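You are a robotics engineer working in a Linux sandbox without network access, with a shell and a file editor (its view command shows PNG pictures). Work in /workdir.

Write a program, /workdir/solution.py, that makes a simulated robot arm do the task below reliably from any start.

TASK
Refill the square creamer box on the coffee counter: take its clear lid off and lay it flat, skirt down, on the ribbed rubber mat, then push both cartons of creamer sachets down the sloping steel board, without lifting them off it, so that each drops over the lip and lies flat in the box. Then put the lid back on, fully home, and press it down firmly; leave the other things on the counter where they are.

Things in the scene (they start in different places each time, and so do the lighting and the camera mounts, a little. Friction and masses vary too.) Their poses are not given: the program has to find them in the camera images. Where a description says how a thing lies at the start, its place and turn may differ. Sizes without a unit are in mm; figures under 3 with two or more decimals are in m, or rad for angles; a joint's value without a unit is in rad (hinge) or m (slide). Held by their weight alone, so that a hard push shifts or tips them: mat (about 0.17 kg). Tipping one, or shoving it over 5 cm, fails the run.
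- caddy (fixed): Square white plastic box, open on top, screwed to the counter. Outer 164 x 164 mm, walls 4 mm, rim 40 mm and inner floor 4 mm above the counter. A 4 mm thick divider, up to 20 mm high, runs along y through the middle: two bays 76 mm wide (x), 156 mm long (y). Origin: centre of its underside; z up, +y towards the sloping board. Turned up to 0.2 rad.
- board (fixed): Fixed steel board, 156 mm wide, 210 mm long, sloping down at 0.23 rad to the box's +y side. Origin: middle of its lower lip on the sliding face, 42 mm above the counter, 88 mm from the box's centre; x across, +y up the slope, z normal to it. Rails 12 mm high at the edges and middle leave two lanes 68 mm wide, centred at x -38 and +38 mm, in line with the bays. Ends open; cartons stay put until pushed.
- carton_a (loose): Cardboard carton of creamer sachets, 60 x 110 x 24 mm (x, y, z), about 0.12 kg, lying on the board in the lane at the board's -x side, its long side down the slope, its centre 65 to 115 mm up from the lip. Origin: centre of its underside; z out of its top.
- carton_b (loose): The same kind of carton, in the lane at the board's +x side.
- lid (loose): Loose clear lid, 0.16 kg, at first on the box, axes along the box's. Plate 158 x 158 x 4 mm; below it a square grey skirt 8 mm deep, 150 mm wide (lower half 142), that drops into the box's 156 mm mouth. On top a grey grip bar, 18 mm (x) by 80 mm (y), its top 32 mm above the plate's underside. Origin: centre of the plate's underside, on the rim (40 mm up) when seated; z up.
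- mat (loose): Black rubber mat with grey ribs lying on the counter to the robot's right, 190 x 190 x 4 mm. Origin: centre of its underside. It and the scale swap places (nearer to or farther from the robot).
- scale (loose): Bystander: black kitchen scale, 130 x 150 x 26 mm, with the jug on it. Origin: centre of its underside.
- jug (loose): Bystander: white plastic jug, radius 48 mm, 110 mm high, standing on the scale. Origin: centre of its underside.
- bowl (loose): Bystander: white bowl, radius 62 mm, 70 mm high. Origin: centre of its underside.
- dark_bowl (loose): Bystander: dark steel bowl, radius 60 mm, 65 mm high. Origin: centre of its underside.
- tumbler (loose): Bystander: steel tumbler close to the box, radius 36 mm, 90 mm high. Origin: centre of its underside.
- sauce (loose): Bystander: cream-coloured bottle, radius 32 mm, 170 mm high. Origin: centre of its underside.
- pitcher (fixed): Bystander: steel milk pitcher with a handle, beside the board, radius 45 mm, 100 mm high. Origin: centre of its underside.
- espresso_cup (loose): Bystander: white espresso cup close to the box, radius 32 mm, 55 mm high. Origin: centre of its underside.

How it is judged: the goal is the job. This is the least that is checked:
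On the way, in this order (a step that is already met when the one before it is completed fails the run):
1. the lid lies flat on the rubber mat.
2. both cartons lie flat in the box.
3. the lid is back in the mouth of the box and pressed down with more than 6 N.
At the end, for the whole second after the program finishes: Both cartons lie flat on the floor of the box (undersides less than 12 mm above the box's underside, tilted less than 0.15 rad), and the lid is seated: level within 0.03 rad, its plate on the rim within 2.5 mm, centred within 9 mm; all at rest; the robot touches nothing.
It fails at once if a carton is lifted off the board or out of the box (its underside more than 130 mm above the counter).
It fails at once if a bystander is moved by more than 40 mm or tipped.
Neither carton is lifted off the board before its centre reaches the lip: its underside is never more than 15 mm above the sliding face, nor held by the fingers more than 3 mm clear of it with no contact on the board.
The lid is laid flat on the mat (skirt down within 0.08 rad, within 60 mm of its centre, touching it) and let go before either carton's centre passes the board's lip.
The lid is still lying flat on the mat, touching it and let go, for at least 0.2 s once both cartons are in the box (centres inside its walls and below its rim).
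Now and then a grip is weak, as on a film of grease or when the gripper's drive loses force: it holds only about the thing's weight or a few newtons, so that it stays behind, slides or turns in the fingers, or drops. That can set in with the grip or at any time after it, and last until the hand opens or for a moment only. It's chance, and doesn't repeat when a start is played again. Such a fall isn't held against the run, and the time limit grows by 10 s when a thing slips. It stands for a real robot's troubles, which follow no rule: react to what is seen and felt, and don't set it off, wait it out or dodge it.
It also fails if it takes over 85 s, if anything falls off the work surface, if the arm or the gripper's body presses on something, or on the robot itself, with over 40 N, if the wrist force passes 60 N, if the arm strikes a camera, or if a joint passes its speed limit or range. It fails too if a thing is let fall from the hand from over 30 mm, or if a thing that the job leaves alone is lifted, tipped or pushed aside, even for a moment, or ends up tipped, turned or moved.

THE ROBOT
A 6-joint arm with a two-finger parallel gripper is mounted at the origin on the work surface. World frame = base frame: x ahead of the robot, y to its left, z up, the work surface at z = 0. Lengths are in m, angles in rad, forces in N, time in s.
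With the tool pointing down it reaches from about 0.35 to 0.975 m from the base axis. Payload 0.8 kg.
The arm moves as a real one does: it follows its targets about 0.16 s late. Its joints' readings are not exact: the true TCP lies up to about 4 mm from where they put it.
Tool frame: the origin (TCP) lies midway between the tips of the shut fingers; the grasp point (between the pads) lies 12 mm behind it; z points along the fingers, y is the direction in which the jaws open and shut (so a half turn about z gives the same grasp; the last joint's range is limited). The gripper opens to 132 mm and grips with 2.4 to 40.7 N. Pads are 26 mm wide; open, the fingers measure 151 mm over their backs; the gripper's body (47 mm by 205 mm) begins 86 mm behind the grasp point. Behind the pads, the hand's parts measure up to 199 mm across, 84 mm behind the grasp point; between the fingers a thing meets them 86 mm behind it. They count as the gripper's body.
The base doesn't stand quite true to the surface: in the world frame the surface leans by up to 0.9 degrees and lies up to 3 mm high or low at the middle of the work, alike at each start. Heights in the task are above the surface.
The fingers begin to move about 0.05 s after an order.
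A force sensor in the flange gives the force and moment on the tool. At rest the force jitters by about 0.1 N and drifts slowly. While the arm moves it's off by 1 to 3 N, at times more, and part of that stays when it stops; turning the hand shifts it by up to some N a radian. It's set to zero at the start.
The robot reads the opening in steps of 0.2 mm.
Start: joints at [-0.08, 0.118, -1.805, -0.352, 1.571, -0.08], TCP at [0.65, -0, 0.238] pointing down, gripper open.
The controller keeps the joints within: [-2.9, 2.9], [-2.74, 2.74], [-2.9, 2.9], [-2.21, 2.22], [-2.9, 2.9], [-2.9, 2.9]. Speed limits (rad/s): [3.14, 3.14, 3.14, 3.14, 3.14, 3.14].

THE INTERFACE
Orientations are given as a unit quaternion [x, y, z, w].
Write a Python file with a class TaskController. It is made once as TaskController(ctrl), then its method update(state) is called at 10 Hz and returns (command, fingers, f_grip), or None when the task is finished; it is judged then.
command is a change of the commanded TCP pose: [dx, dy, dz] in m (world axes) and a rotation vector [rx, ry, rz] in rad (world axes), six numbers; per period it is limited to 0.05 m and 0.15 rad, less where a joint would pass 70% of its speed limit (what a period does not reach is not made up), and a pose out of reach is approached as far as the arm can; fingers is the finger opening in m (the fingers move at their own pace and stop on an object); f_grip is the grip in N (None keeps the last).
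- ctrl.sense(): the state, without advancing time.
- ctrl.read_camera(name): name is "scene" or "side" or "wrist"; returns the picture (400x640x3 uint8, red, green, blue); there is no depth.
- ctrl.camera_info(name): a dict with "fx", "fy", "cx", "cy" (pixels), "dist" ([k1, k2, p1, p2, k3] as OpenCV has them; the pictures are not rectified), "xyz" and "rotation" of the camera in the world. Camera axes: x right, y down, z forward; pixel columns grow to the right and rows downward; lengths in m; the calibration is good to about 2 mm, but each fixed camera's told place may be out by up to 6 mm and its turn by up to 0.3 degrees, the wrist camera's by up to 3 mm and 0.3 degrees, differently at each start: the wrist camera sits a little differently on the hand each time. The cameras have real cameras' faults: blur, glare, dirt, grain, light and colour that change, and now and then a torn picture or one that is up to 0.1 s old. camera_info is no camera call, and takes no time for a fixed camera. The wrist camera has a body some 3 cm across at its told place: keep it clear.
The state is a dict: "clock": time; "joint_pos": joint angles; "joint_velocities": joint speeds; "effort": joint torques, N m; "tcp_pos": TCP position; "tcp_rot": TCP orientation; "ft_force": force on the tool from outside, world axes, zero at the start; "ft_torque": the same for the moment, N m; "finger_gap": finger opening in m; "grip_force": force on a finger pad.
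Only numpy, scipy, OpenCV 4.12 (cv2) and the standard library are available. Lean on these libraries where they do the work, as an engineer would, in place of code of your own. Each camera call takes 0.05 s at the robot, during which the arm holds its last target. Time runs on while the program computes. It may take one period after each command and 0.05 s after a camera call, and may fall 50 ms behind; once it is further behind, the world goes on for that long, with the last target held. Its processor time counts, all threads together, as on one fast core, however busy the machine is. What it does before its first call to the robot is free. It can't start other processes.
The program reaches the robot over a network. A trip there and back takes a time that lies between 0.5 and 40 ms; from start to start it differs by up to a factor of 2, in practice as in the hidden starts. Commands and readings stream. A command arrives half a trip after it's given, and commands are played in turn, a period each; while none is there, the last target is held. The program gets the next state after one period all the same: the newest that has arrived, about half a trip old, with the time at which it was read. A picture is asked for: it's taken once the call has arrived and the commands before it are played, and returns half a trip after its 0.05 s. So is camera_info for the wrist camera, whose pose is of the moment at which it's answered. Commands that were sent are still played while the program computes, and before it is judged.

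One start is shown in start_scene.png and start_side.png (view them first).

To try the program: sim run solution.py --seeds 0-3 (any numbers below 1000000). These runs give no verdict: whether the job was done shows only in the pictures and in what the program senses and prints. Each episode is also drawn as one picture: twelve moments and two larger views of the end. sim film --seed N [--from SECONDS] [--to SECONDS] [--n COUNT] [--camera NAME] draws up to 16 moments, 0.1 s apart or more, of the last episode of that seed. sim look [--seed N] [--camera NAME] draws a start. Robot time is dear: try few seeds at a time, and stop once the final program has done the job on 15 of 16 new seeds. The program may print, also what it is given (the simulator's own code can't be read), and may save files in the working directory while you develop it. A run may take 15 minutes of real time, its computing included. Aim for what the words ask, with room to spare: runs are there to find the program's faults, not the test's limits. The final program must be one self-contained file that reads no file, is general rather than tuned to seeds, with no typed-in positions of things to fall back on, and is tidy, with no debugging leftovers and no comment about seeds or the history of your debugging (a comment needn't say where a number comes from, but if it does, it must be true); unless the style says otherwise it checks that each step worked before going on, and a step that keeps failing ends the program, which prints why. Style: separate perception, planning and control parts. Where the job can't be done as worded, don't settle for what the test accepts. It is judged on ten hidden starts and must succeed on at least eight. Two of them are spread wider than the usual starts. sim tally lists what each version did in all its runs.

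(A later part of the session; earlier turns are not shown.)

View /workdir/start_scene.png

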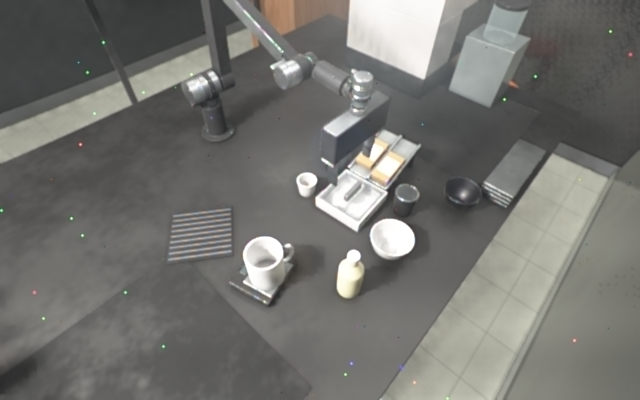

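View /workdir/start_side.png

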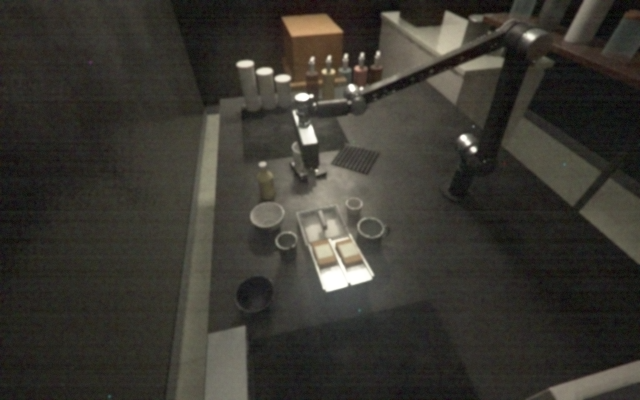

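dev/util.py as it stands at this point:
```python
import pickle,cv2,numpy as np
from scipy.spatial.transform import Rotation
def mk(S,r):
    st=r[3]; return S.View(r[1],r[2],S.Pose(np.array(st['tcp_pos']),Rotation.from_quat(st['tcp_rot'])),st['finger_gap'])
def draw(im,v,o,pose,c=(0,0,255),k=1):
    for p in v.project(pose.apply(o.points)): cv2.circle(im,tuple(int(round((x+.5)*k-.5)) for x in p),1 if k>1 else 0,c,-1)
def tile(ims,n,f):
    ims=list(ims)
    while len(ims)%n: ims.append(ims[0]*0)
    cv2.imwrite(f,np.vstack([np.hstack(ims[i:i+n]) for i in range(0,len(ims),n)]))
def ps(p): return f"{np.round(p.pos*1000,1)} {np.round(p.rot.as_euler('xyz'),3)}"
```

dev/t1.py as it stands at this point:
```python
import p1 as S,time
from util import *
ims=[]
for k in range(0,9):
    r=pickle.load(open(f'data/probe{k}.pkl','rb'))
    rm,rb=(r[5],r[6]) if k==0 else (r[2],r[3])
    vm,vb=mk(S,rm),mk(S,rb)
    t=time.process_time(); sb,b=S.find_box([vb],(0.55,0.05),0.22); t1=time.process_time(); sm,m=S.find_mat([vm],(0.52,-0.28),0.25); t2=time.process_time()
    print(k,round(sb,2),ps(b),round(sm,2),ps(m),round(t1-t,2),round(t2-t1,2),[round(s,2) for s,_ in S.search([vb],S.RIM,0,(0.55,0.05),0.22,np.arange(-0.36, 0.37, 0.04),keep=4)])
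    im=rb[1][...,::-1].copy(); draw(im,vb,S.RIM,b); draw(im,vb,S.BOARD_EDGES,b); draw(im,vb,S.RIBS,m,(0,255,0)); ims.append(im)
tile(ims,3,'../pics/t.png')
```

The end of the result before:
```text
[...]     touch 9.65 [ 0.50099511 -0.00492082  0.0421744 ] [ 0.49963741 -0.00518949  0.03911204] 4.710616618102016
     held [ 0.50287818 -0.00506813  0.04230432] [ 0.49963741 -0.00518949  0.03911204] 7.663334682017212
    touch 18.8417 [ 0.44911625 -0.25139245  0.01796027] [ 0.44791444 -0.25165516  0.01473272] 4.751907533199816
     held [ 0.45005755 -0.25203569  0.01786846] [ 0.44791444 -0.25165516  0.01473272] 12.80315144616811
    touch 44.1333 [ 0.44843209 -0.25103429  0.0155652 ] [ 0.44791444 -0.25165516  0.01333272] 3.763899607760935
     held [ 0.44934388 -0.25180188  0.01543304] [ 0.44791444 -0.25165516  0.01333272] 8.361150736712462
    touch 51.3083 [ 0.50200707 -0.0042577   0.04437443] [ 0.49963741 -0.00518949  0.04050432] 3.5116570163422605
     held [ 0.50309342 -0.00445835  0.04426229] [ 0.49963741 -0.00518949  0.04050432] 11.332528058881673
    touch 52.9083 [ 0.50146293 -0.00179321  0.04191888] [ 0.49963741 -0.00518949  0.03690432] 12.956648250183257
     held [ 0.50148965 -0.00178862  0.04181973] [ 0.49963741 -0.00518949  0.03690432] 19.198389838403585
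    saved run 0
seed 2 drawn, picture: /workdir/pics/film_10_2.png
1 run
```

View /workdir/pics/film_10_2.png

```bash
cd /workdir/dev; cat > sh.py <<'E'
import sys
from util import *
pics,log=pickle.load(open(f'data/run{sys.argv[1]}.pkl','rb'))
idx=range(len(pics)) if len(sys.argv)<3 else eval(sys.argv[2])
ims=[]
for i in idx:
    im=pics[i][1][...,::-1].copy(); cv2.putText(im,f"{i} t={pics[i][3]['clock']:.1f}",(5,20),0,0.6,(0,255,255),2); ims.append(im)
tile(ims,3,'../pics/t.png')
E
cat > lg.py <<'E'
import sys
from util import *
np.set_printoptions(suppress=True,linewidth=200)
pics,log=pickle.load(open(f'data/run{sys.argv[1]}.pkl','rb'))
a,b=float(sys.argv[2]),float(sys.argv[3]); k=int(sys.argv[4]) if len(sys.argv)>4 else 1
for st,out,t in log[::k]:
    if a<=st['clock']<=b: print(f"{st['clock']:.2f}",(t*1000).round(1),(st['tcp_pos']*1000).round(1),st['ft_force'].round(1),st['ft_torque'].round(2),round(st['finger_gap']*1000,1),round(st['grip_force'],1),np.abs(st['joint_velocities']).max().round(3))
E
python3 sh.py 0 'range(2,20)'; python3 lg.py 0 0 0.5; echo; python3 lg.py 0 5.5 13.5; echo;  python3 lg.py 0 17 20; echo; python3 lg.py 0 26 34 2; echo; python3 lg.py 0 49.5 54
```

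View /workdir/pics/t.png

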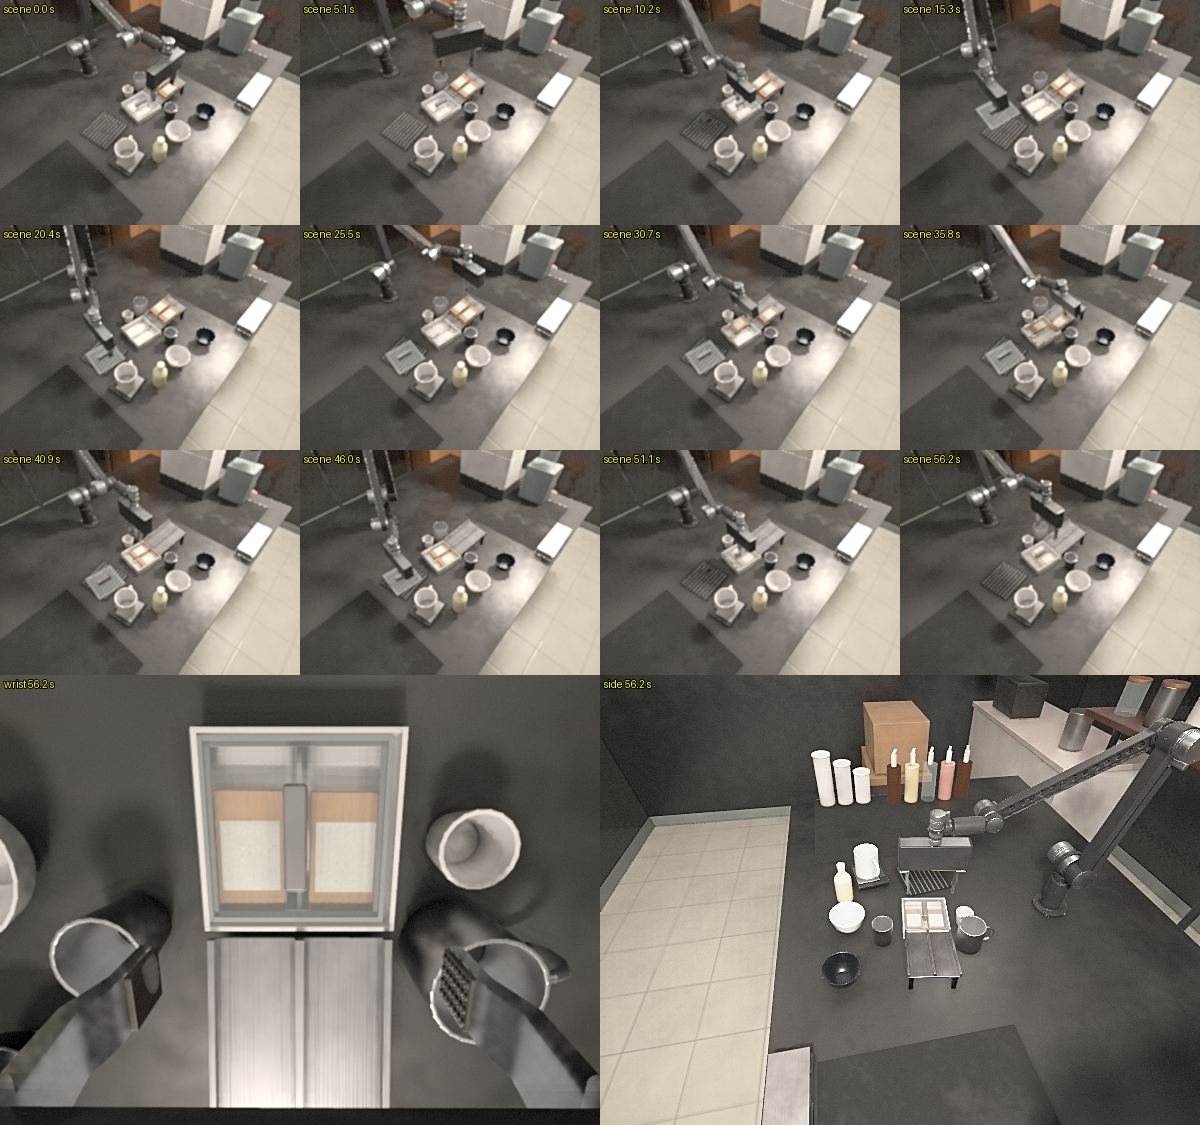

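```text
0.00 [640.4  -6.8 231.1] [641.6  -2.1 228.5] [0. 0. 0.] [-0.  0.  0.] 132.3 0.0 0.039
0.09 [637.1 -19.8 238.2] [640.9  -2.1 227.7] [-0.3  0.2 -1.2] [ 0.02  0.04 -0.  ] 132.1 0.0 0.043
0.19 [631.9 -39.7 249. ] [640.9  -2.  228.8] [ 0.2  0.3 -1.1] [ 0.01  0.01 -0.  ] 132.1 0.0 0.089
0.29 [625.5 -64.9 262.7] [641.1  -3.3 235.6] [-0.3  1.4 -1.3] [ 0.05  0.01 -0.  ] 131.9 0.0 0.224
0.39 [618.  -93.8 278.5] [639.5 -22.1 247.2] [-0.4  0.2 -1.8] [-0.01  0.04  0.  ] 131.9 0.0 0.367
0.49 [ 609.9 -125.1  295.5] [635.6 -47.  261.6] [-0.1 -0.7 -1.1] [ 0.01  0.04 -0.01] 131.9 0.0 0.397

5.50 [539.   20.6 245.8] [565.2  15.4 284.7] [-3.4 -1.4 -0.6] [ 0.01  0.04 -0.  ] 131.9 0.0 1.35
5.60 [531.6  22.5 233.5] [557.   17.6 271. ] [-2.1  0.3  0.4] [0.01 0.03 0.02] 131.9 0.0 1.339
5.70 [524.8  24.2 222.4] [548.9  19.6 257.7] [-1.3 -1.2  0. ] [0.02 0.05 0.01] 131.9 0.0 1.216
5.80 [518.9  25.7 212.6] [541.2  21.6 245. ] [-1.9 -1.3 -0.7] [0.01 0.04 0.02] 131.9 0.0 1.173
5.90 [514.1  26.9 204.5] [534.1  23.5 233.2] [-2.3 -2.1 -0.1] [0.01 0.03 0.  ] 131.9 0.0 1.065
6.00 [510.4  27.9 198.4] [527.7  25.1 222.6] [-2.9 -1.5 -0.7] [0.01 0.04 0.02] 131.9 0.0 0.936
6.10 [508.   28.5 194.5] [522.2  26.5 213.5] [-3.4 -0.8 -0.8] [0.01 0.03 0.01] 131.9 0.0 0.78
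6.20 [507.2  28.7 193.2] [517.7  27.6 206.2] [-2.3 -0.5 -0.8] [0.01 0.05 0.02] 131.9 0.0 0.598
6.30 [507.2  28.7 193.2] [514.5  28.5 200.9] [-2.1 -1.5 -0.7] [0.02 0.03 0.03] 131.9 0.0 0.389
6.40 [507.2  28.7 193.2] [512.7  28.9 197.9] [-3.6 -1.1 -0.4] [0.02 0.02 0.02] 131.9 0.0 0.168
6.50 [507.2  28.7 193.2] [510.9  29.1 196. ] [-3.6 -1.4 -0.7] [0.02 0.02 0.02] 131.9 0.0 0.053
6.60 [507.2  28.7 193.2] [509.5  29.2 194.7] [-3.7 -1.4 -0.6] [0.01 0.04 0.02] 131.9 0.0 0.029
6.70 [507.2  28.7 193.2] [508.7  29.2 194.3] [-2.9 -0.9 -0.5] [0.02 0.03 0.02] 131.9 0.0 0.017
6.80 [507.2  28.7 193.2] [508.2  29.2 193.9] [-2.5 -0.8 -0.7] [0.02 0.03 0.03] 131.9 0.0 0.011
6.90 [506.9  27.5 188.5] [507.9  29.2 193.7] [-2.9 -0.8 -0.3] [0.02 0.02 0.02] 131.9 0.0 0.023
7.08 [506.2  24.4 175.9] [507.8  29.3 193.5] [-2.8 -0.7 -0.3] [0.02 0.03 0.03] 129.6 0.0 0.04
7.17 [505.2  19.9 157.6] [507.9  29.3 192.5] [-3.  -0.4  0.1] [0.02 0.03 0.03] 112.9 0.0 0.152
7.28 [504.   14.6 135.9] [508.5  29.5 186.2] [-3.  -2.   2.2] [0.02 0.03 0.02] 92.7 0.0 0.296
7.38 [502.8   8.9 113.2] [506.7  28.8 170.5] [-3.8 -0.4  0.6] [0.02 0.05 0.02] 72.4 0.0 0.442
7.47 [501.6   3.6  91.5] [506.   27.4 151.7] [-3.1 -1.6  0.6] [0.02 0.03 0.03] 61.5 0.0 0.559
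7.58 [500.6  -0.9  73.2] [504.9  21.  130.1] [-1.9 -1.2  0.7] [0.01 0.04 0.02] 60.1 0.0 0.6
7.67 [499.9  -4.   60.6] [503.6  14.8 108.1] [-2.3 -1.5  0. ] [0.02 0.02 0.03] 59.9 0.0 0.597
7.78 [499.6  -5.2  55.9] [502.4   9.   88.2] [-3.9  0.3 -1.4] [0.   0.02 0.01] 59.9 0.0 0.514
7.88 [499.6  -5.2  55.9] [501.1   3.7  72.4] [-3.8 -1.6 -0.6] [0.02 0.02 0.02] 59.9 0.0 0.362
8.05 [499.6  -5.2  55.9] [500.7  -1.6  59.8] [-3.2 -0.2  0.1] [0.03 0.03 0.02] 59.9 0.0 0.223
8.15 [499.6  -5.2  55.9] [500.9  -2.   58.3] [-3.  -1.3 -0. ] [0.01 0.02 0.03] 59.9 0.0 0.144
8.25 [499.6  -5.2  54.7] [500.6  -4.2  57.4] [-3.6 -0.6 -0.4] [0.   0.02 0.01] 59.9 0.0 0.05
8.35 [499.6  -5.2  53.5] [500.5  -5.   56.9] [-3.2 -0.6 -0.2] [0.01 0.02 0.02] 59.9 0.0 0.014
8.45 [499.6  -5.2  52.3] [500.4  -5.2  56. ] [-2.5 -1.1 -0.6] [0.01 0.03 0.02] 59.9 0.0 0.026
8.55 [499.6  -5.2  51.1] [500.1  -5.1  54.6] [-3.  -0.9 -0.7] [0.03 0.02 0.02] 59.9 0.0 0.034
8.65 [499.6  -5.2  49.9] [500.1  -5.   53.3] [-2.9 -1.3 -0.3] [0.02 0.03 0.02] 59.9 0.0 0.036
8.75 [499.6  -5.2  48.7] [500.1  -4.9  52.1] [-3.  -1.1 -0.8] [0.02 0.02 0.03] 59.9 0.0 0.036
8.85 [499.6  -5.2  47.5] [500.1  -4.9  50.8] [-3.1 -1.  -0.1] [0.01 0.02 0.02] 59.9 0.0 0.037
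8.95 [499.6  -5.2  46.3] [500.1  -4.9  49.6] [-3.1 -0.8 -0.7] [0.01 0.03 0.02] 59.9 0.0 0.037
9.05 [499.6  -5.2  45.1] [500.1  -4.8  48.5] [-3.  -1.2 -0.2] [0.01 0.03 0.01] 59.9 0.0 0.035
9.15 [499.6  -5.2  43.9] [500.1  -4.8  47.3] [-2.9 -1.5 -0.5] [0.01 0.02 0.02] 59.9 0.0 0.037
9.25 [499.6  -5.2  42.7] [500.1  -4.8  46.1] [-3.  -1.  -0.6] [0.01 0.02 0.03] 59.9 0.0 0.036
9.35 [499.6  -5.2  41.5] [500.1  -4.8  44.9] [-2.9 -0.7 -0.1] [0.01 0.02 0.02] 59.9 0.0 0.037
9.45 [499.6  -5.2  40.3] [500.1  -4.8  43.7] [-3.4 -0.9 -0.3] [0.02 0.02 0.04] 59.9 0.0 0.037
9.55 [499.6  -5.2  39.1] [500.1  -4.8  42.5] [-3.4 -1.  -0.2] [0.02 0.02 0.02] 59.9 0.0 0.039
9.65 [499.6  -5.2  39.1] [501.   -4.9  42.2] [-5.  -0.9  4.3] [0.06 0.42 0.03] 59.9 2.3 0.018
9.75 [499.6  -5.2  39.1] [502.1  -5.   42.2] [-4.9 -0.8  5.9] [0.08 0.61 0.01] 59.9 2.9 0.041
9.85 [499.6  -5.2  39.1] [502.7  -5.1  42.3] [-5.6 -0.6  6.9] [0.08 0.71 0.01] 59.9 3.6 0.015
9.95 [499.6  -5.2  39.1] [502.9  -5.1  42.3] [-5.8 -0.3  6.7] [0.08 0.74 0.02] 59.9 3.7 0.003
10.05 [499.6  -5.2  41.2] [502.9  -5.1  42.3] [-5.7 -0.8  7.3] [0.1  0.76 0.01] 59.9 3.8 0.001
10.15 [499.6  -5.2  45.2] [502.9  -5.1  42.3] [-5.8 -0.7  7. ] [0.09 0.77 0.01] 59.9 3.8 0.002
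10.25 [499.6  -5.2  47.3] [502.9  -5.1  42.3] [-5.1 -1.   6.4] [0.07 0.59 0.02] 59.9 3.6 0.031
10.35 [499.6  -5.2  47.3] [501.2  -5.1  42.2] [-2.3 -1.   1.3] [-0.04 -0.24  0.02] 59.9 0.9 0.093
10.45 [499.6  -5.2  47.3] [498.6  -4.7  42.5] [-2.8 -1.   0. ] [-0.01 -0.1   0.03] 57.6 0.3 0.115
10.55 [499.6  -5.2  47.3] [497.4  -4.3  43. ] [-3.3 -0.7 -1. ] [0.01 0.03 0.02] 40.9 0.0 0.03
10.65 [499.6  -5.2  47.3] [498.2  -4.5  44.6] [-2.7 -0.8 -0.6] [0.02 0.   0.02] 20.8 0.0 0.022
10.75 [499.6  -5.2  47.3] [497.8  -4.4  44.9] [-2.6 -0.7 -1.7] [ 0.01 -0.03  0.02] 17.8 24.9 0.02
10.85 [499.6  -5.2  47.3] [497.5  -4.4  44.9] [-2.9 -1.2 -1.8] [ 0.01 -0.01  0.02] 17.8 24.9 0.019
10.95 [499.6  -5.2  47.3] [497.5  -4.4  45. ] [-2.9 -1.1 -1.9] [0.02 0.01 0.02] 17.8 24.9 0.005
11.05 [499.6  -5.2  47.3] [497.6  -4.4  45.3] [-2.8 -1.1 -2. ] [0.02 0.   0.02] 17.8 24.9 0.004
11.15 [499.6  -5.2  47.3] [497.6  -4.4  45.4] [-2.9 -1.2 -2.5] [0.02 0.01 0.02] 17.8 24.9 0.002
11.25 [499.6  -5.2  47.3] [497.7  -4.4  45.6] [-3.2 -0.8 -2.2] [0.02 0.01 0.03] 17.8 24.9 0.002
11.35 [499.6  -5.2  50.2] [497.7  -4.4  45.6] [-2.9 -1.1 -1.7] [0.02 0.02 0.02] 17.8 24.9 0.002
11.53 [499.6  -5.2  55.5] [498.3  -4.5  46.2] [-3.  -1.1 -2.5] [0.02 0.01 0.03] 17.8 24.9 0.015
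11.63 [499.6  -5.2  58.3] [499.6  -4.7  48.7] [-3.4 -0.5 -2.7] [0.01 0.   0.01] 17.8 24.9 0.09
11.73 [499.6  -5.2  63. ] [500.   -4.7  52.7] [-3.  -0.5 -2. ] [0.01 0.01 0.02] 17.8 24.9 0.119
11.83 [499.6  -5.2  75.5] [500.4  -4.8  56.7] [-2.8 -1.3 -1.6] [0.02 0.01 0.03] 17.8 24.9 0.122
11.93 [499.6  -5.2  93.1] [499.6  -4.7  60.5] [-2.8 -0.8 -1.8] [0.01 0.   0.03] 17.8 24.9 0.213
12.03 [499.6  -5.2 113.3] [498.7  -4.5  68.3] [-3.  -1.2 -2.8] [0.03 0.02 0.03] 17.8 24.9 0.343
12.13 [499.6  -5.2 133.5] [499.3  -4.5  82.6] [-2.5 -0.6 -3.6] [0.02 0.   0.02] 17.8 24.9 0.473
12.23 [499.6  -5.2 151.1] [499.7  -4.6 100.6] [-1.3 -2.  -1.9] [0.02 0.02 0.02] 17.8 24.9 0.547
12.33 [499.6  -5.2 163.6] [500.   -4.6 120.2] [-2.4 -0.7 -1.7] [0.01 0.03 0.01] 17.8 24.9 0.54
12.43 [499.6  -5.2 168.3] [500.3  -4.6 139.1] [-3.3 -0.7 -1.6] [0.01 0.02 0.03] 17.8 24.9 0.469
12.53 [499.6  -5.2 168.3] [500.6  -4.6 154.6] [-3.3 -1.4 -2.3] [0.01 0.02 0.02] 17.8 24.9 0.326
12.63 [499.6  -5.2 168.3] [500.6  -4.6 164.1] [-3.5 -1.7 -1. ] [0.03 0.01 0.04] 17.8 24.9 0.177
12.73 [499.6  -5.2 168.3] [499.8  -4.7 167. ] [-2.8 -1.2 -1.7] [0.02 0.02 0.03] 17.8 24.9 0.074
12.83 [499.6  -5.2 168.3] [499.1  -4.5 166.9] [-3.4 -0.6 -1.7] [0.01 0.03 0.02] 17.8 24.9 0.018
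12.93 [498.5 -10.5 168.3] [499.3  -4.6 167.3] [-3.5 -1.4 -1.9] [0.02 0.02 0.03] 17.8 24.9 0.016
13.12 [495.6 -24.4 168.4] [499.8  -4.2 167.9] [-3.  -0.8 -2.2] [0.02 0.   0.03] 17.8 24.9 0.013
13.22 [491.5 -44.2 168.4] [499.6  -4.1 168.5] [-3.3 -1.  -2.5] [0.02 0.01 0.02] 17.8 24.9 0.125
13.32 [486.7 -66.8 168.5] [499.9  -5.8 170.8] [-2.7  2.6 -2.1] [0.25 0.03 0.03] 17.8 24.9 0.417
13.42 [482.  -89.4 168.5] [498.4 -31.1 174. ] [-3.9 -1.8 -1.8] [-0.12  0.04  0.01] 17.8 24.9 0.438

17.04 [ 447.9 -251.7   33.9] [ 448.8 -251.6   34.8] [-3.  -1.2 -1.9] [0.02 0.02 0.03] 17.8 24.9 0.006
17.14 [ 447.9 -251.7   33.9] [ 448.5 -251.5   34.5] [-3.  -0.8 -2. ] [0.02 0.02 0.02] 17.8 24.9 0.004
17.24 [ 447.9 -251.7   32.7] [ 448.4 -251.4   34.3] [-3.3 -1.  -2. ] [0.02 0.01 0.03] 17.8 24.9 0.003
17.34 [ 447.9 -251.7   31.5] [ 448.3 -251.4   34.2] [-3.3 -0.8 -1.7] [0.02 0.03 0.02] 17.8 24.9 0.007
17.44 [ 447.9 -251.7   30.3] [ 448.3 -251.5   33.6] [-3.3 -1.2 -2.5] [0.01 0.01 0.02] 17.8 24.9 0.023
17.54 [ 447.9 -251.7   29.1] [ 448.2 -251.3   32.4] [-2.9 -0.7 -1.9] [0.02 0.01 0.02] 17.8 24.9 0.031
17.64 [ 447.9 -251.7   27.9] [ 448.2 -251.3   31.2] [-3.4 -1.2 -1.7] [0.02 0.02 0.03] 17.8 24.9 0.034
17.74 [ 447.9 -251.7   26.7] [ 448.2 -251.3   30.1] [-3.1 -1.4 -1.8] [0.02 0.02 0.02] 17.8 24.9 0.034
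17.84 [ 447.9 -251.7   25.5] [ 448.1 -251.4   28.8] [-3.3 -0.7 -1.3] [0.02 0.03 0.02] 17.8 24.9 0.036
17.94 [ 447.9 -251.7   24.3] [ 448.2 -251.4   27.7] [-3.3 -1.1 -1.7] [0.01 0.02 0.02] 17.8 24.9 0.034
18.04 [ 447.9 -251.7   23.1] [ 448.2 -251.4   26.5] [-3.5 -1.5 -1.4] [0.01 0.02 0.03] 17.8 24.9 0.034
18.14 [ 447.9 -251.7   21.9] [ 448.2 -251.4   25.3] [-3.1 -0.6 -1.4] [0.03 0.03 0.03] 17.8 24.9 0.036
18.24 [ 447.9 -251.7   20.7] [ 448.3 -251.1   24.1] [-2.5 -0.2 -1. ] [0.01 0.04 0.01] 17.8 24.9 0.035
18.34 [ 447.9 -251.7   19.5] [ 448.6 -250.7   22.9] [-2.6 -0.7 -1.6] [0.02 0.02 0.03] 17.8 24.9 0.035
18.44 [ 447.9 -251.7   18.3] [ 448.6 -250.7   21.7] [-3.3 -0.5 -0.9] [0.02 0.03 0.02] 17.8 24.9 0.035
18.54 [ 447.9 -251.7   17.1] [ 448.5 -250.8   20.5] [-3.4 -0.7 -1.8] [0.02 0.02 0.02] 17.8 24.9 0.035
18.64 [ 447.9 -251.7   15.9] [ 448.5 -250.9   19.3] [-3.2 -0.4 -1.5] [0.02 0.02 0.02] 17.8 24.9 0.036
18.74 [ 447.9 -251.7   14.7] [ 448.5 -250.9   18.1] [-2.9 -0.2 -1.5] [0.01 0.03 0.02] 17.8 24.9 0.036
18.84 [ 447.9 -251.7   14.7] [ 449.1 -251.4   18. ] [-4.   0.6  2.8] [0.39 0.57 0.02] 17.8 24.9 0.09
18.94 [ 447.9 -251.7   14.7] [ 449.7 -251.8   17.9] [-6.8  1.9  7.4] [0.75 1.09 0.01] 17.8 25.0 0.014
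19.04 [ 447.9 -251.7   14.7] [ 449.9 -252.    17.9] [-8.8  2.8 10.8] [1.   1.45 0.01] 17.8 25.0 0.031
19.14 [ 447.9 -251.7   14.7] [ 450.1 -252.    17.9] [-9.3  2.9 11. ] [ 1.04  1.49 -0.  ] 17.8 25.0 0.006
19.24 [ 447.9 -251.7   14.7] [ 450.1 -252.    17.9] [-9.1  2.8 10.9] [1.02 1.46 0.01] 17.8 25.0 0.002
19.34 [ 447.9 -251.7   14.7] [ 450.4 -252.4   17.5] [-2.5 -1.5  0.4] [-0.05 -0.07  0.02] 20.2 0.0 0.145
19.44 [ 447.9 -251.7   14.7] [ 449.2 -251.2   15.6] [-2.6 -1.2 -0.7] [-0.01 -0.    0.03] 36.9 0.0 0.043
19.54 [ 447.9 -251.7   14.7] [ 448.  -253.6   15.9] [-3.5 -0.7  0.3] [-0.05  0.03  0.01] 57.0 0.0 0.282
19.64 [ 447.9 -251.7   14.7] [ 447.5 -254.5   16.1] [-4.  -1.9  0.2] [-0.07  0.1   0.08] 77.6 0.0 0.158
19.74 [ 447.9 -251.7   14.7] [ 447.3 -254.    15.8] [-6.8  0.1  3.8] [0.18 0.43 0.18] 98.2 1.8 0.125
19.84 [ 448.1 -250.6   19.3] [ 446.8 -255.    16. ] [-7.5 -0.7  5.3] [0.09 0.5  0.12] 118.7 2.5 0.103

26.15 [507.5 272.5  96.3] [509.1 265.1 126.3] [-3.9 -0.8 -1.2] [-0.09  0.04  0.02] 20.0 0.0 0.3
26.35 [507.6 273.   92.5] [509.6 268.6 103.4] [-2.9 -0.8 -1. ] [-0.12  0.03  0.02] 20.0 0.0 0.231
26.55 [507.1 270.1  91.8] [509.1 271.8  93.9] [-3.5 -1.8 -1.3] [-0.09  0.04  0.03] 20.0 0.0 0.056
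26.75 [506.2 264.6  90.5] [508.  271.9  92.5] [-3.3 -1.9 -0.4] [-0.11  0.04  0.02] 20.0 0.0 0.036
26.95 [504.9 256.9  88.7] [505.4 269.2  89.1] [-3.6 -1.  -0.9] [-0.1   0.03  0.02] 20.0 0.0 0.052
27.15 [503.3 247.3  86.4] [504.6 261.2  87. ] [-3.  -0.8 -1.4] [-0.1   0.03  0.02] 20.0 0.0 0.08
27.35 [501.5 236.2  83.7] [504.  251.3  86.5] [-3.6 -0.3 -1.5] [-0.12  0.02  0.02] 20.0 0.0 0.092
27.55 [499.4 223.8  80.8] [502.5 240.7  84.8] [-3.7 -0.8 -0.8] [-0.07  0.04  0.04] 20.0 0.0 0.121
27.75 [497.2 210.5  77.6] [500.5 228.3  82. ] [-3.3  0.1 -0.8] [-0.09  0.04  0.01] 20.0 0.0 0.112
27.95 [494.8 196.6  74.3] [498.4 215.3  79. ] [-3.1 -0.  -0.8] [-0.1   0.04  0.02] 20.0 0.0 0.123
28.15 [492.5 182.4  71. ] [496.2 201.6  75.7] [-3.4 -1.1 -0.8] [-0.09  0.04  0.02] 20.0 0.1 0.132
28.35 [490.1 168.3  67.6] [493.8 187.8  72.4] [-3.1 -0.9  0.4] [-0.07  0.04  0.01] 20.0 0.1 0.139
28.55 [487.8 154.7  64.4] [491.4 173.6  69. ] [-3.  -0.3  0. ] [-0.09  0.04  0.02] 20.0 0.1 0.14
28.75 [485.7 141.8  61.3] [489.1 159.7  65.7] [-2.9 -0.  -0.6] [-0.07  0.03  0.01] 20.0 0.1 0.138
28.95 [483.7 130.   58.5] [486.9 146.6  62.6] [-3.4 -0.7 -0.5] [-0.07  0.03  0.02] 20.0 0.1 0.132
29.15 [482.  119.5  56. ] [484.9 134.4  59.7] [-2.9 -0.8  0. ] [-0.07  0.04  0.02] 20.0 0.1 0.121
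29.35 [480.5 110.9  54. ] [482.7 123.   56.6] [-3.3 -0.7 -0.4] [-0.13  0.04  0.02] 20.0 0.0 0.108
29.55 [479.4 104.2  52.4] [481.4 114.5  54.8] [-2.6 -0.3 -0.8] [-0.05  0.02  0.02] 20.0 0.1 0.086
29.75 [478.7 100.   51.4] [480.1 107.3  53.1] [-3.8 -0.4 -0.9] [-0.07  0.02  0.02] 20.0 0.1 0.065
29.95 [478.5  98.6  51.1] [479.3 102.2  51.9] [-3.7 -1.1 -0.7] [-0.07  0.03  0.02] 20.0 0.1 0.04
30.23 [477.6  93.3  50.1] [478.9  99.5  51.3] [-3.3 -0.3 -0.9] [-0.06  0.03  0.02] 20.0 0.1 0.014
30.43 [475.8  82.5  48.2] [478.1  98.1  50.8] [-3.1 -0.5 -0.9] [-0.06  0.01  0.02] 20.0 0.1 0.076
30.63 [474.3  73.6  46.6] [476.9  87.8  49.2] [-4.  -0.6 -1. ] [-0.02  0.03  0.02] 20.0 0.2 0.117
30.83 [474.   72.1  46.3] [475.5  76.2  47.4] [-3.8 -1.  -0.9] [-0.09  0.04  0.02] 20.0 0.0 0.106
31.03 [474.   72.1  46.3] [475.4  67.   46.4] [-3.2 -2.1 -1.3] [-0.23  0.02 -0.  ] 20.0 0.0 0.196
31.31 [474.   72.1  64.5] [474.6  70.7  46.6] [-2.9 -1.6 -0.8] [-0.15  0.03  0.02] 20.0 0.0 0.051
31.51 [474.   72.1  98.2] [470.8  70.9  55. ] [-2.9 -1.2 -1.5] [-0.14  0.01  0.02] 20.0 0.0 0.368
31.71 [474.   72.1 116.3] [468.8  72.3  82.1] [-3.1 -0.9 -0.8] [-0.12  0.01  0.01] 20.0 0.0 0.479
31.91 [483.3  87.5 118.6] [469.8  72.5 106.4] [-3.9 -1.  -0.8] [-0.13  0.04  0.03] 20.0 0.0 0.211
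32.11 [506.1 125.3 124.4] [478.3  82.6 116.9] [-3.3 -2.1 -1.6] [-0.09  0.03  0.03] 20.0 0.0 0.233
32.31 [534.6 172.6 131.6] [497.8 113.1 122.9] [-2.6 -0.6 -0. ] [-0.14  0.05  0.02] 20.0 0.0 0.4
32.51 [561.2 216.8 138.3] [524.7 157.3 130. ] [-3.9 -1.7  0. ] [-0.12  0.03  0.03] 20.0 0.0 0.457
32.71 [578.2 245.  142.6] [551.8 202.9 137. ] [-3.8 -0.9 -0.6] [-0.1   0.02  0.02] 20.0 0.0 0.442
32.91 [580.8 250.  139.4] [571.5 239.1 142.8] [-4.5 -1.5 -1.6] [-0.07  0.    0.02] 20.0 0.0 0.266
33.11 [581.7 255.  117.9] [578.2 252.4 141.3] [-3.3 -1.4 -1.3] [-0.16 -0.02  0.01] 20.0 0.0 0.602
33.31 [582.5 259.9  96.3] [585.4 250.4 127.2] [-3.  -1.9 -1.7] [-0.22  0.    0.  ] 20.0 0.0 0.273
33.51 [582.6 260.4  92.5] [586.5 257.4 106.1] [-3.2 -0.8  0.1] [-0.07  0.06  0.02] 20.0 0.0 0.186
33.71 [582.1 257.5  91.8] [583.5 262.4  94.7] [-3.2 -1.6 -0.2] [-0.09  0.04  0.03] 20.0 0.0 0.08
33.91 [581.2 252.1  90.5] [582.2 261.6  92.7] [-3.7 -1.6 -0.8] [-0.11  0.03  0.02] 20.0 0.0 0.036

49.51 [499.6  -5.2  60.9] [500.2  -4.7  63.6] [-3.  -1.4 -2.4] [0.02 0.02 0.02] 17.8 25.0 0.012
49.61 [499.6  -5.2  59.7] [500.3  -4.5  63. ] [-2.9 -0.6 -1.4] [0.02 0.02 0.03] 17.8 25.0 0.024
49.71 [499.6  -5.2  58.5] [500.1  -4.4  61.8] [-2.9 -0.4 -1.9] [0.01 0.01 0.02] 17.8 25.0 0.032
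49.81 [499.6  -5.2  57.3] [500.   -4.4  60.6] [-3.2 -0.6 -2.1] [0.01 0.01 0.02] 17.8 25.0 0.037
49.91 [499.6  -5.2  56.1] [500.1  -4.4  59.4] [-3.5 -0.8 -1.6] [0.02 0.03 0.02] 17.8 25.0 0.037
50.01 [499.6  -5.2  54.9] [500.1  -4.4  58.2] [-3.  -1.3 -1.4] [0.02 0.02 0.02] 17.8 25.0 0.037
50.11 [499.6  -5.2  53.7] [500.1  -4.4  57. ] [-3.2 -1.  -1.8] [0.02 0.02 0.02] 17.8 25.0 0.038
50.21 [499.6  -5.2  52.5] [500.1  -4.4  55.8] [-3.2 -1.  -1.4] [0.02 0.02 0.01] 17.8 25.0 0.038
50.31 [499.6  -5.2  51.3] [500.1  -4.5  54.7] [-3.5 -0.2 -1. ] [0.02 0.02 0.02] 17.8 25.0 0.036
50.41 [499.6  -5.2  50.1] [500.1  -4.4  53.5] [-3.4 -0.5 -1.4] [0.02 0.02 0.02] 17.8 25.0 0.035
50.51 [499.6  -5.2  48.9] [500.1  -4.5  52.3] [-2.9 -0.7 -1.3] [0.02 0.02 0.02] 17.8 25.0 0.036
50.61 [499.6  -5.2  47.7] [500.1  -4.4  51.1] [-3.1 -1.2 -1.5] [0.04 0.03 0.03] 17.8 25.0 0.038
50.71 [499.6  -5.2  46.5] [500.1  -4.4  49.9] [-3.  -0.9 -2.1] [0.02 0.02 0.03] 17.8 25.0 0.036
50.81 [499.6  -5.2  45.3] [500.1  -4.5  48.7] [-2.9 -0.6 -1.8] [0.02 0.02 0.02] 17.8 25.0 0.037
50.91 [499.6  -5.2  44.1] [500.1  -4.4  47.5] [-3.1 -0.5 -1.4] [0.03 0.03 0.02] 17.8 25.0 0.037
51.01 [499.6  -5.2  42.9] [500.1  -4.5  46.3] [-3.7 -0.8 -1.4] [0.02 0.03 0.02] 17.8 25.0 0.036
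51.11 [499.6  -5.2  41.7] [500.1  -4.4  45.1] [-3.4 -0.3 -1.7] [0.03 0.05 0.01] 17.8 25.0 0.039
51.21 [499.6  -5.2  40.5] [501.1  -3.9  44.7] [-3.6 -0.4 -0. ] [0.19 0.21 0.06] 17.8 25.0 0.056
51.31 [499.6  -5.2  40.5] [502.   -4.3  44.4] [-4.  -0.6  1.2] [0.1  0.04 0.02] 17.8 25.0 0.039
51.41 [499.6  -5.2  40.5] [503.   -4.5  44.3] [-4.7 -0.5  4.3] [0.09 0.29 0.02] 17.8 25.0 0.038
51.51 [499.6  -5.2  40.5] [503.1  -4.5  44.3] [-7.5 -0.6  8. ] [0.12 0.87 0.02] 17.8 25.0 0.021
51.61 [499.6  -5.2  40.5] [503.1  -4.5  44.3] [-7.8 -0.7  9. ] [0.12 0.95 0.02] 17.8 25.0 0.004
51.71 [499.6  -5.2  40.5] [503.1  -4.5  44.3] [-7.9 -0.7  9. ] [0.13 0.96 0.02] 17.8 25.0 0.001
51.81 [499.6  -5.2  40.5] [502.5  -4.4  43.3] [-1.4  0.5 -0.2] [ 0.01 -0.07  0.02] 20.2 0.0 0.11
51.91 [499.6  -5.2  40.5] [501.7  -4.8  42.2] [-1.6 -0.6  6.3] [-0.04 -0.45  0.  ] 36.9 0.8 0.359
52.01 [499.6  -5.2  40.5] [501.6  -1.9  42.2] [-1.6 -0.3  3.1] [-0.01 -0.17  0.02] 55.1 0.0 0.318
52.11 [499.6  -5.2  40.5] [501.4  -1.8  42.1] [-4.1 -0.6  3.8] [0.06 0.29 0.02] 59.4 2.4 0.101
52.21 [499.6  -5.2  40.5] [501.4  -1.8  42.1] [-5.2 -0.4  5.5] [0.04 0.41 0.02] 59.9 3.0 0.042
52.31 [499.6  -5.2  40.5] [501.4  -1.8  42.1] [-5.6 -0.2  5.9] [0.07 0.53 0.01] 59.9 3.3 0.013
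52.41 [499.6  -5.2  40.5] [501.4  -1.8  42.1] [-6.3  0.   6.5] [0.07 0.59 0.02] 59.9 3.5 0.007
52.51 [499.6  -5.2  40.5] [501.4  -1.8  42.1] [-6.2 -0.1  6.5] [0.08 0.62 0.02] 59.9 3.6 0.005
52.61 [499.6  -5.2  39.3] [501.4  -1.8  42.1] [-6.4 -0.1  6.5] [0.08 0.64 0.02] 59.9 3.6 0.002
52.71 [499.6  -5.2  38.1] [501.4  -1.8  42.1] [-6.3 -0.2  6.7] [0.08 0.64 0.02] 59.9 3.7 0.001
52.81 [499.6  -5.2  36.9] [501.4  -1.8  42. ] [-10.2   0.   11.9] [0.13 1.36 0.02] 59.9 6.2 0.003
52.91 [499.6  -5.2  36.9] [501.5  -1.8  41.9] [-16.2   0.8  19.5] [ 0.27  2.64 -0.  ] 59.9 10.1 0.01
53.01 [499.6  -5.2  36.9] [501.5  -1.8  41.8] [-21.6   1.2  25.6] [0.38 3.71 0.  ] 59.9 13.1 0.01
53.11 [499.6  -5.2  36.9] [501.5  -1.8  41.8] [-22.1   1.3  26. ] [ 0.39  3.85 -0.01] 59.9 13.2 0.005
53.21 [499.6  -5.2  36.9] [501.5  -1.8  41.8] [-22.4   1.6  25.9] [ 0.41  3.92 -0.01] 59.9 13.3 0.003
53.31 [499.9  -3.8  42.1] [501.5  -1.8  41.8] [-22.    1.5  25.7] [0.39 3.84 0.  ] 59.9 13.2 0.017
53.41 [500.5  -0.2  56. ] [502.6  -2.   41.9] [-12.5   1.5  16.6] [0.19 1.94 0.01] 62.3 8.0 0.088
53.51 [501.3   5.   76.2] [502.7  -2.5  42.1] [-3.4 -0.5  5. ] [0.1  0.04 0.03] 79.0 3.2 0.379
53.61 [502.4  11.3 100. ] [494.9  -1.3  43.4] [-4.8  0.2 -2. ] [0.01 0.1  0.01] 99.1 0.0 0.307
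53.71 [503.5  17.8 125.2] [490.6   1.8  52.6] [-2.6 -1.1 -1.5] [0.02 0.06 0.02] 119.7 0.0 0.503
53.81 [504.5  24.  149.1] [493.5   3.7  73.7] [-2.  -0.6 -0.9] [ 0.01 -0.    0.02] 130.4 0.0 0.636
53.91 [505.4  29.3 169.2] [495.4   9.2  96.9] [-3.2 -1.1 -1.6] [ 0.01 -0.01  0.02] 131.7 0.0 0.684
```

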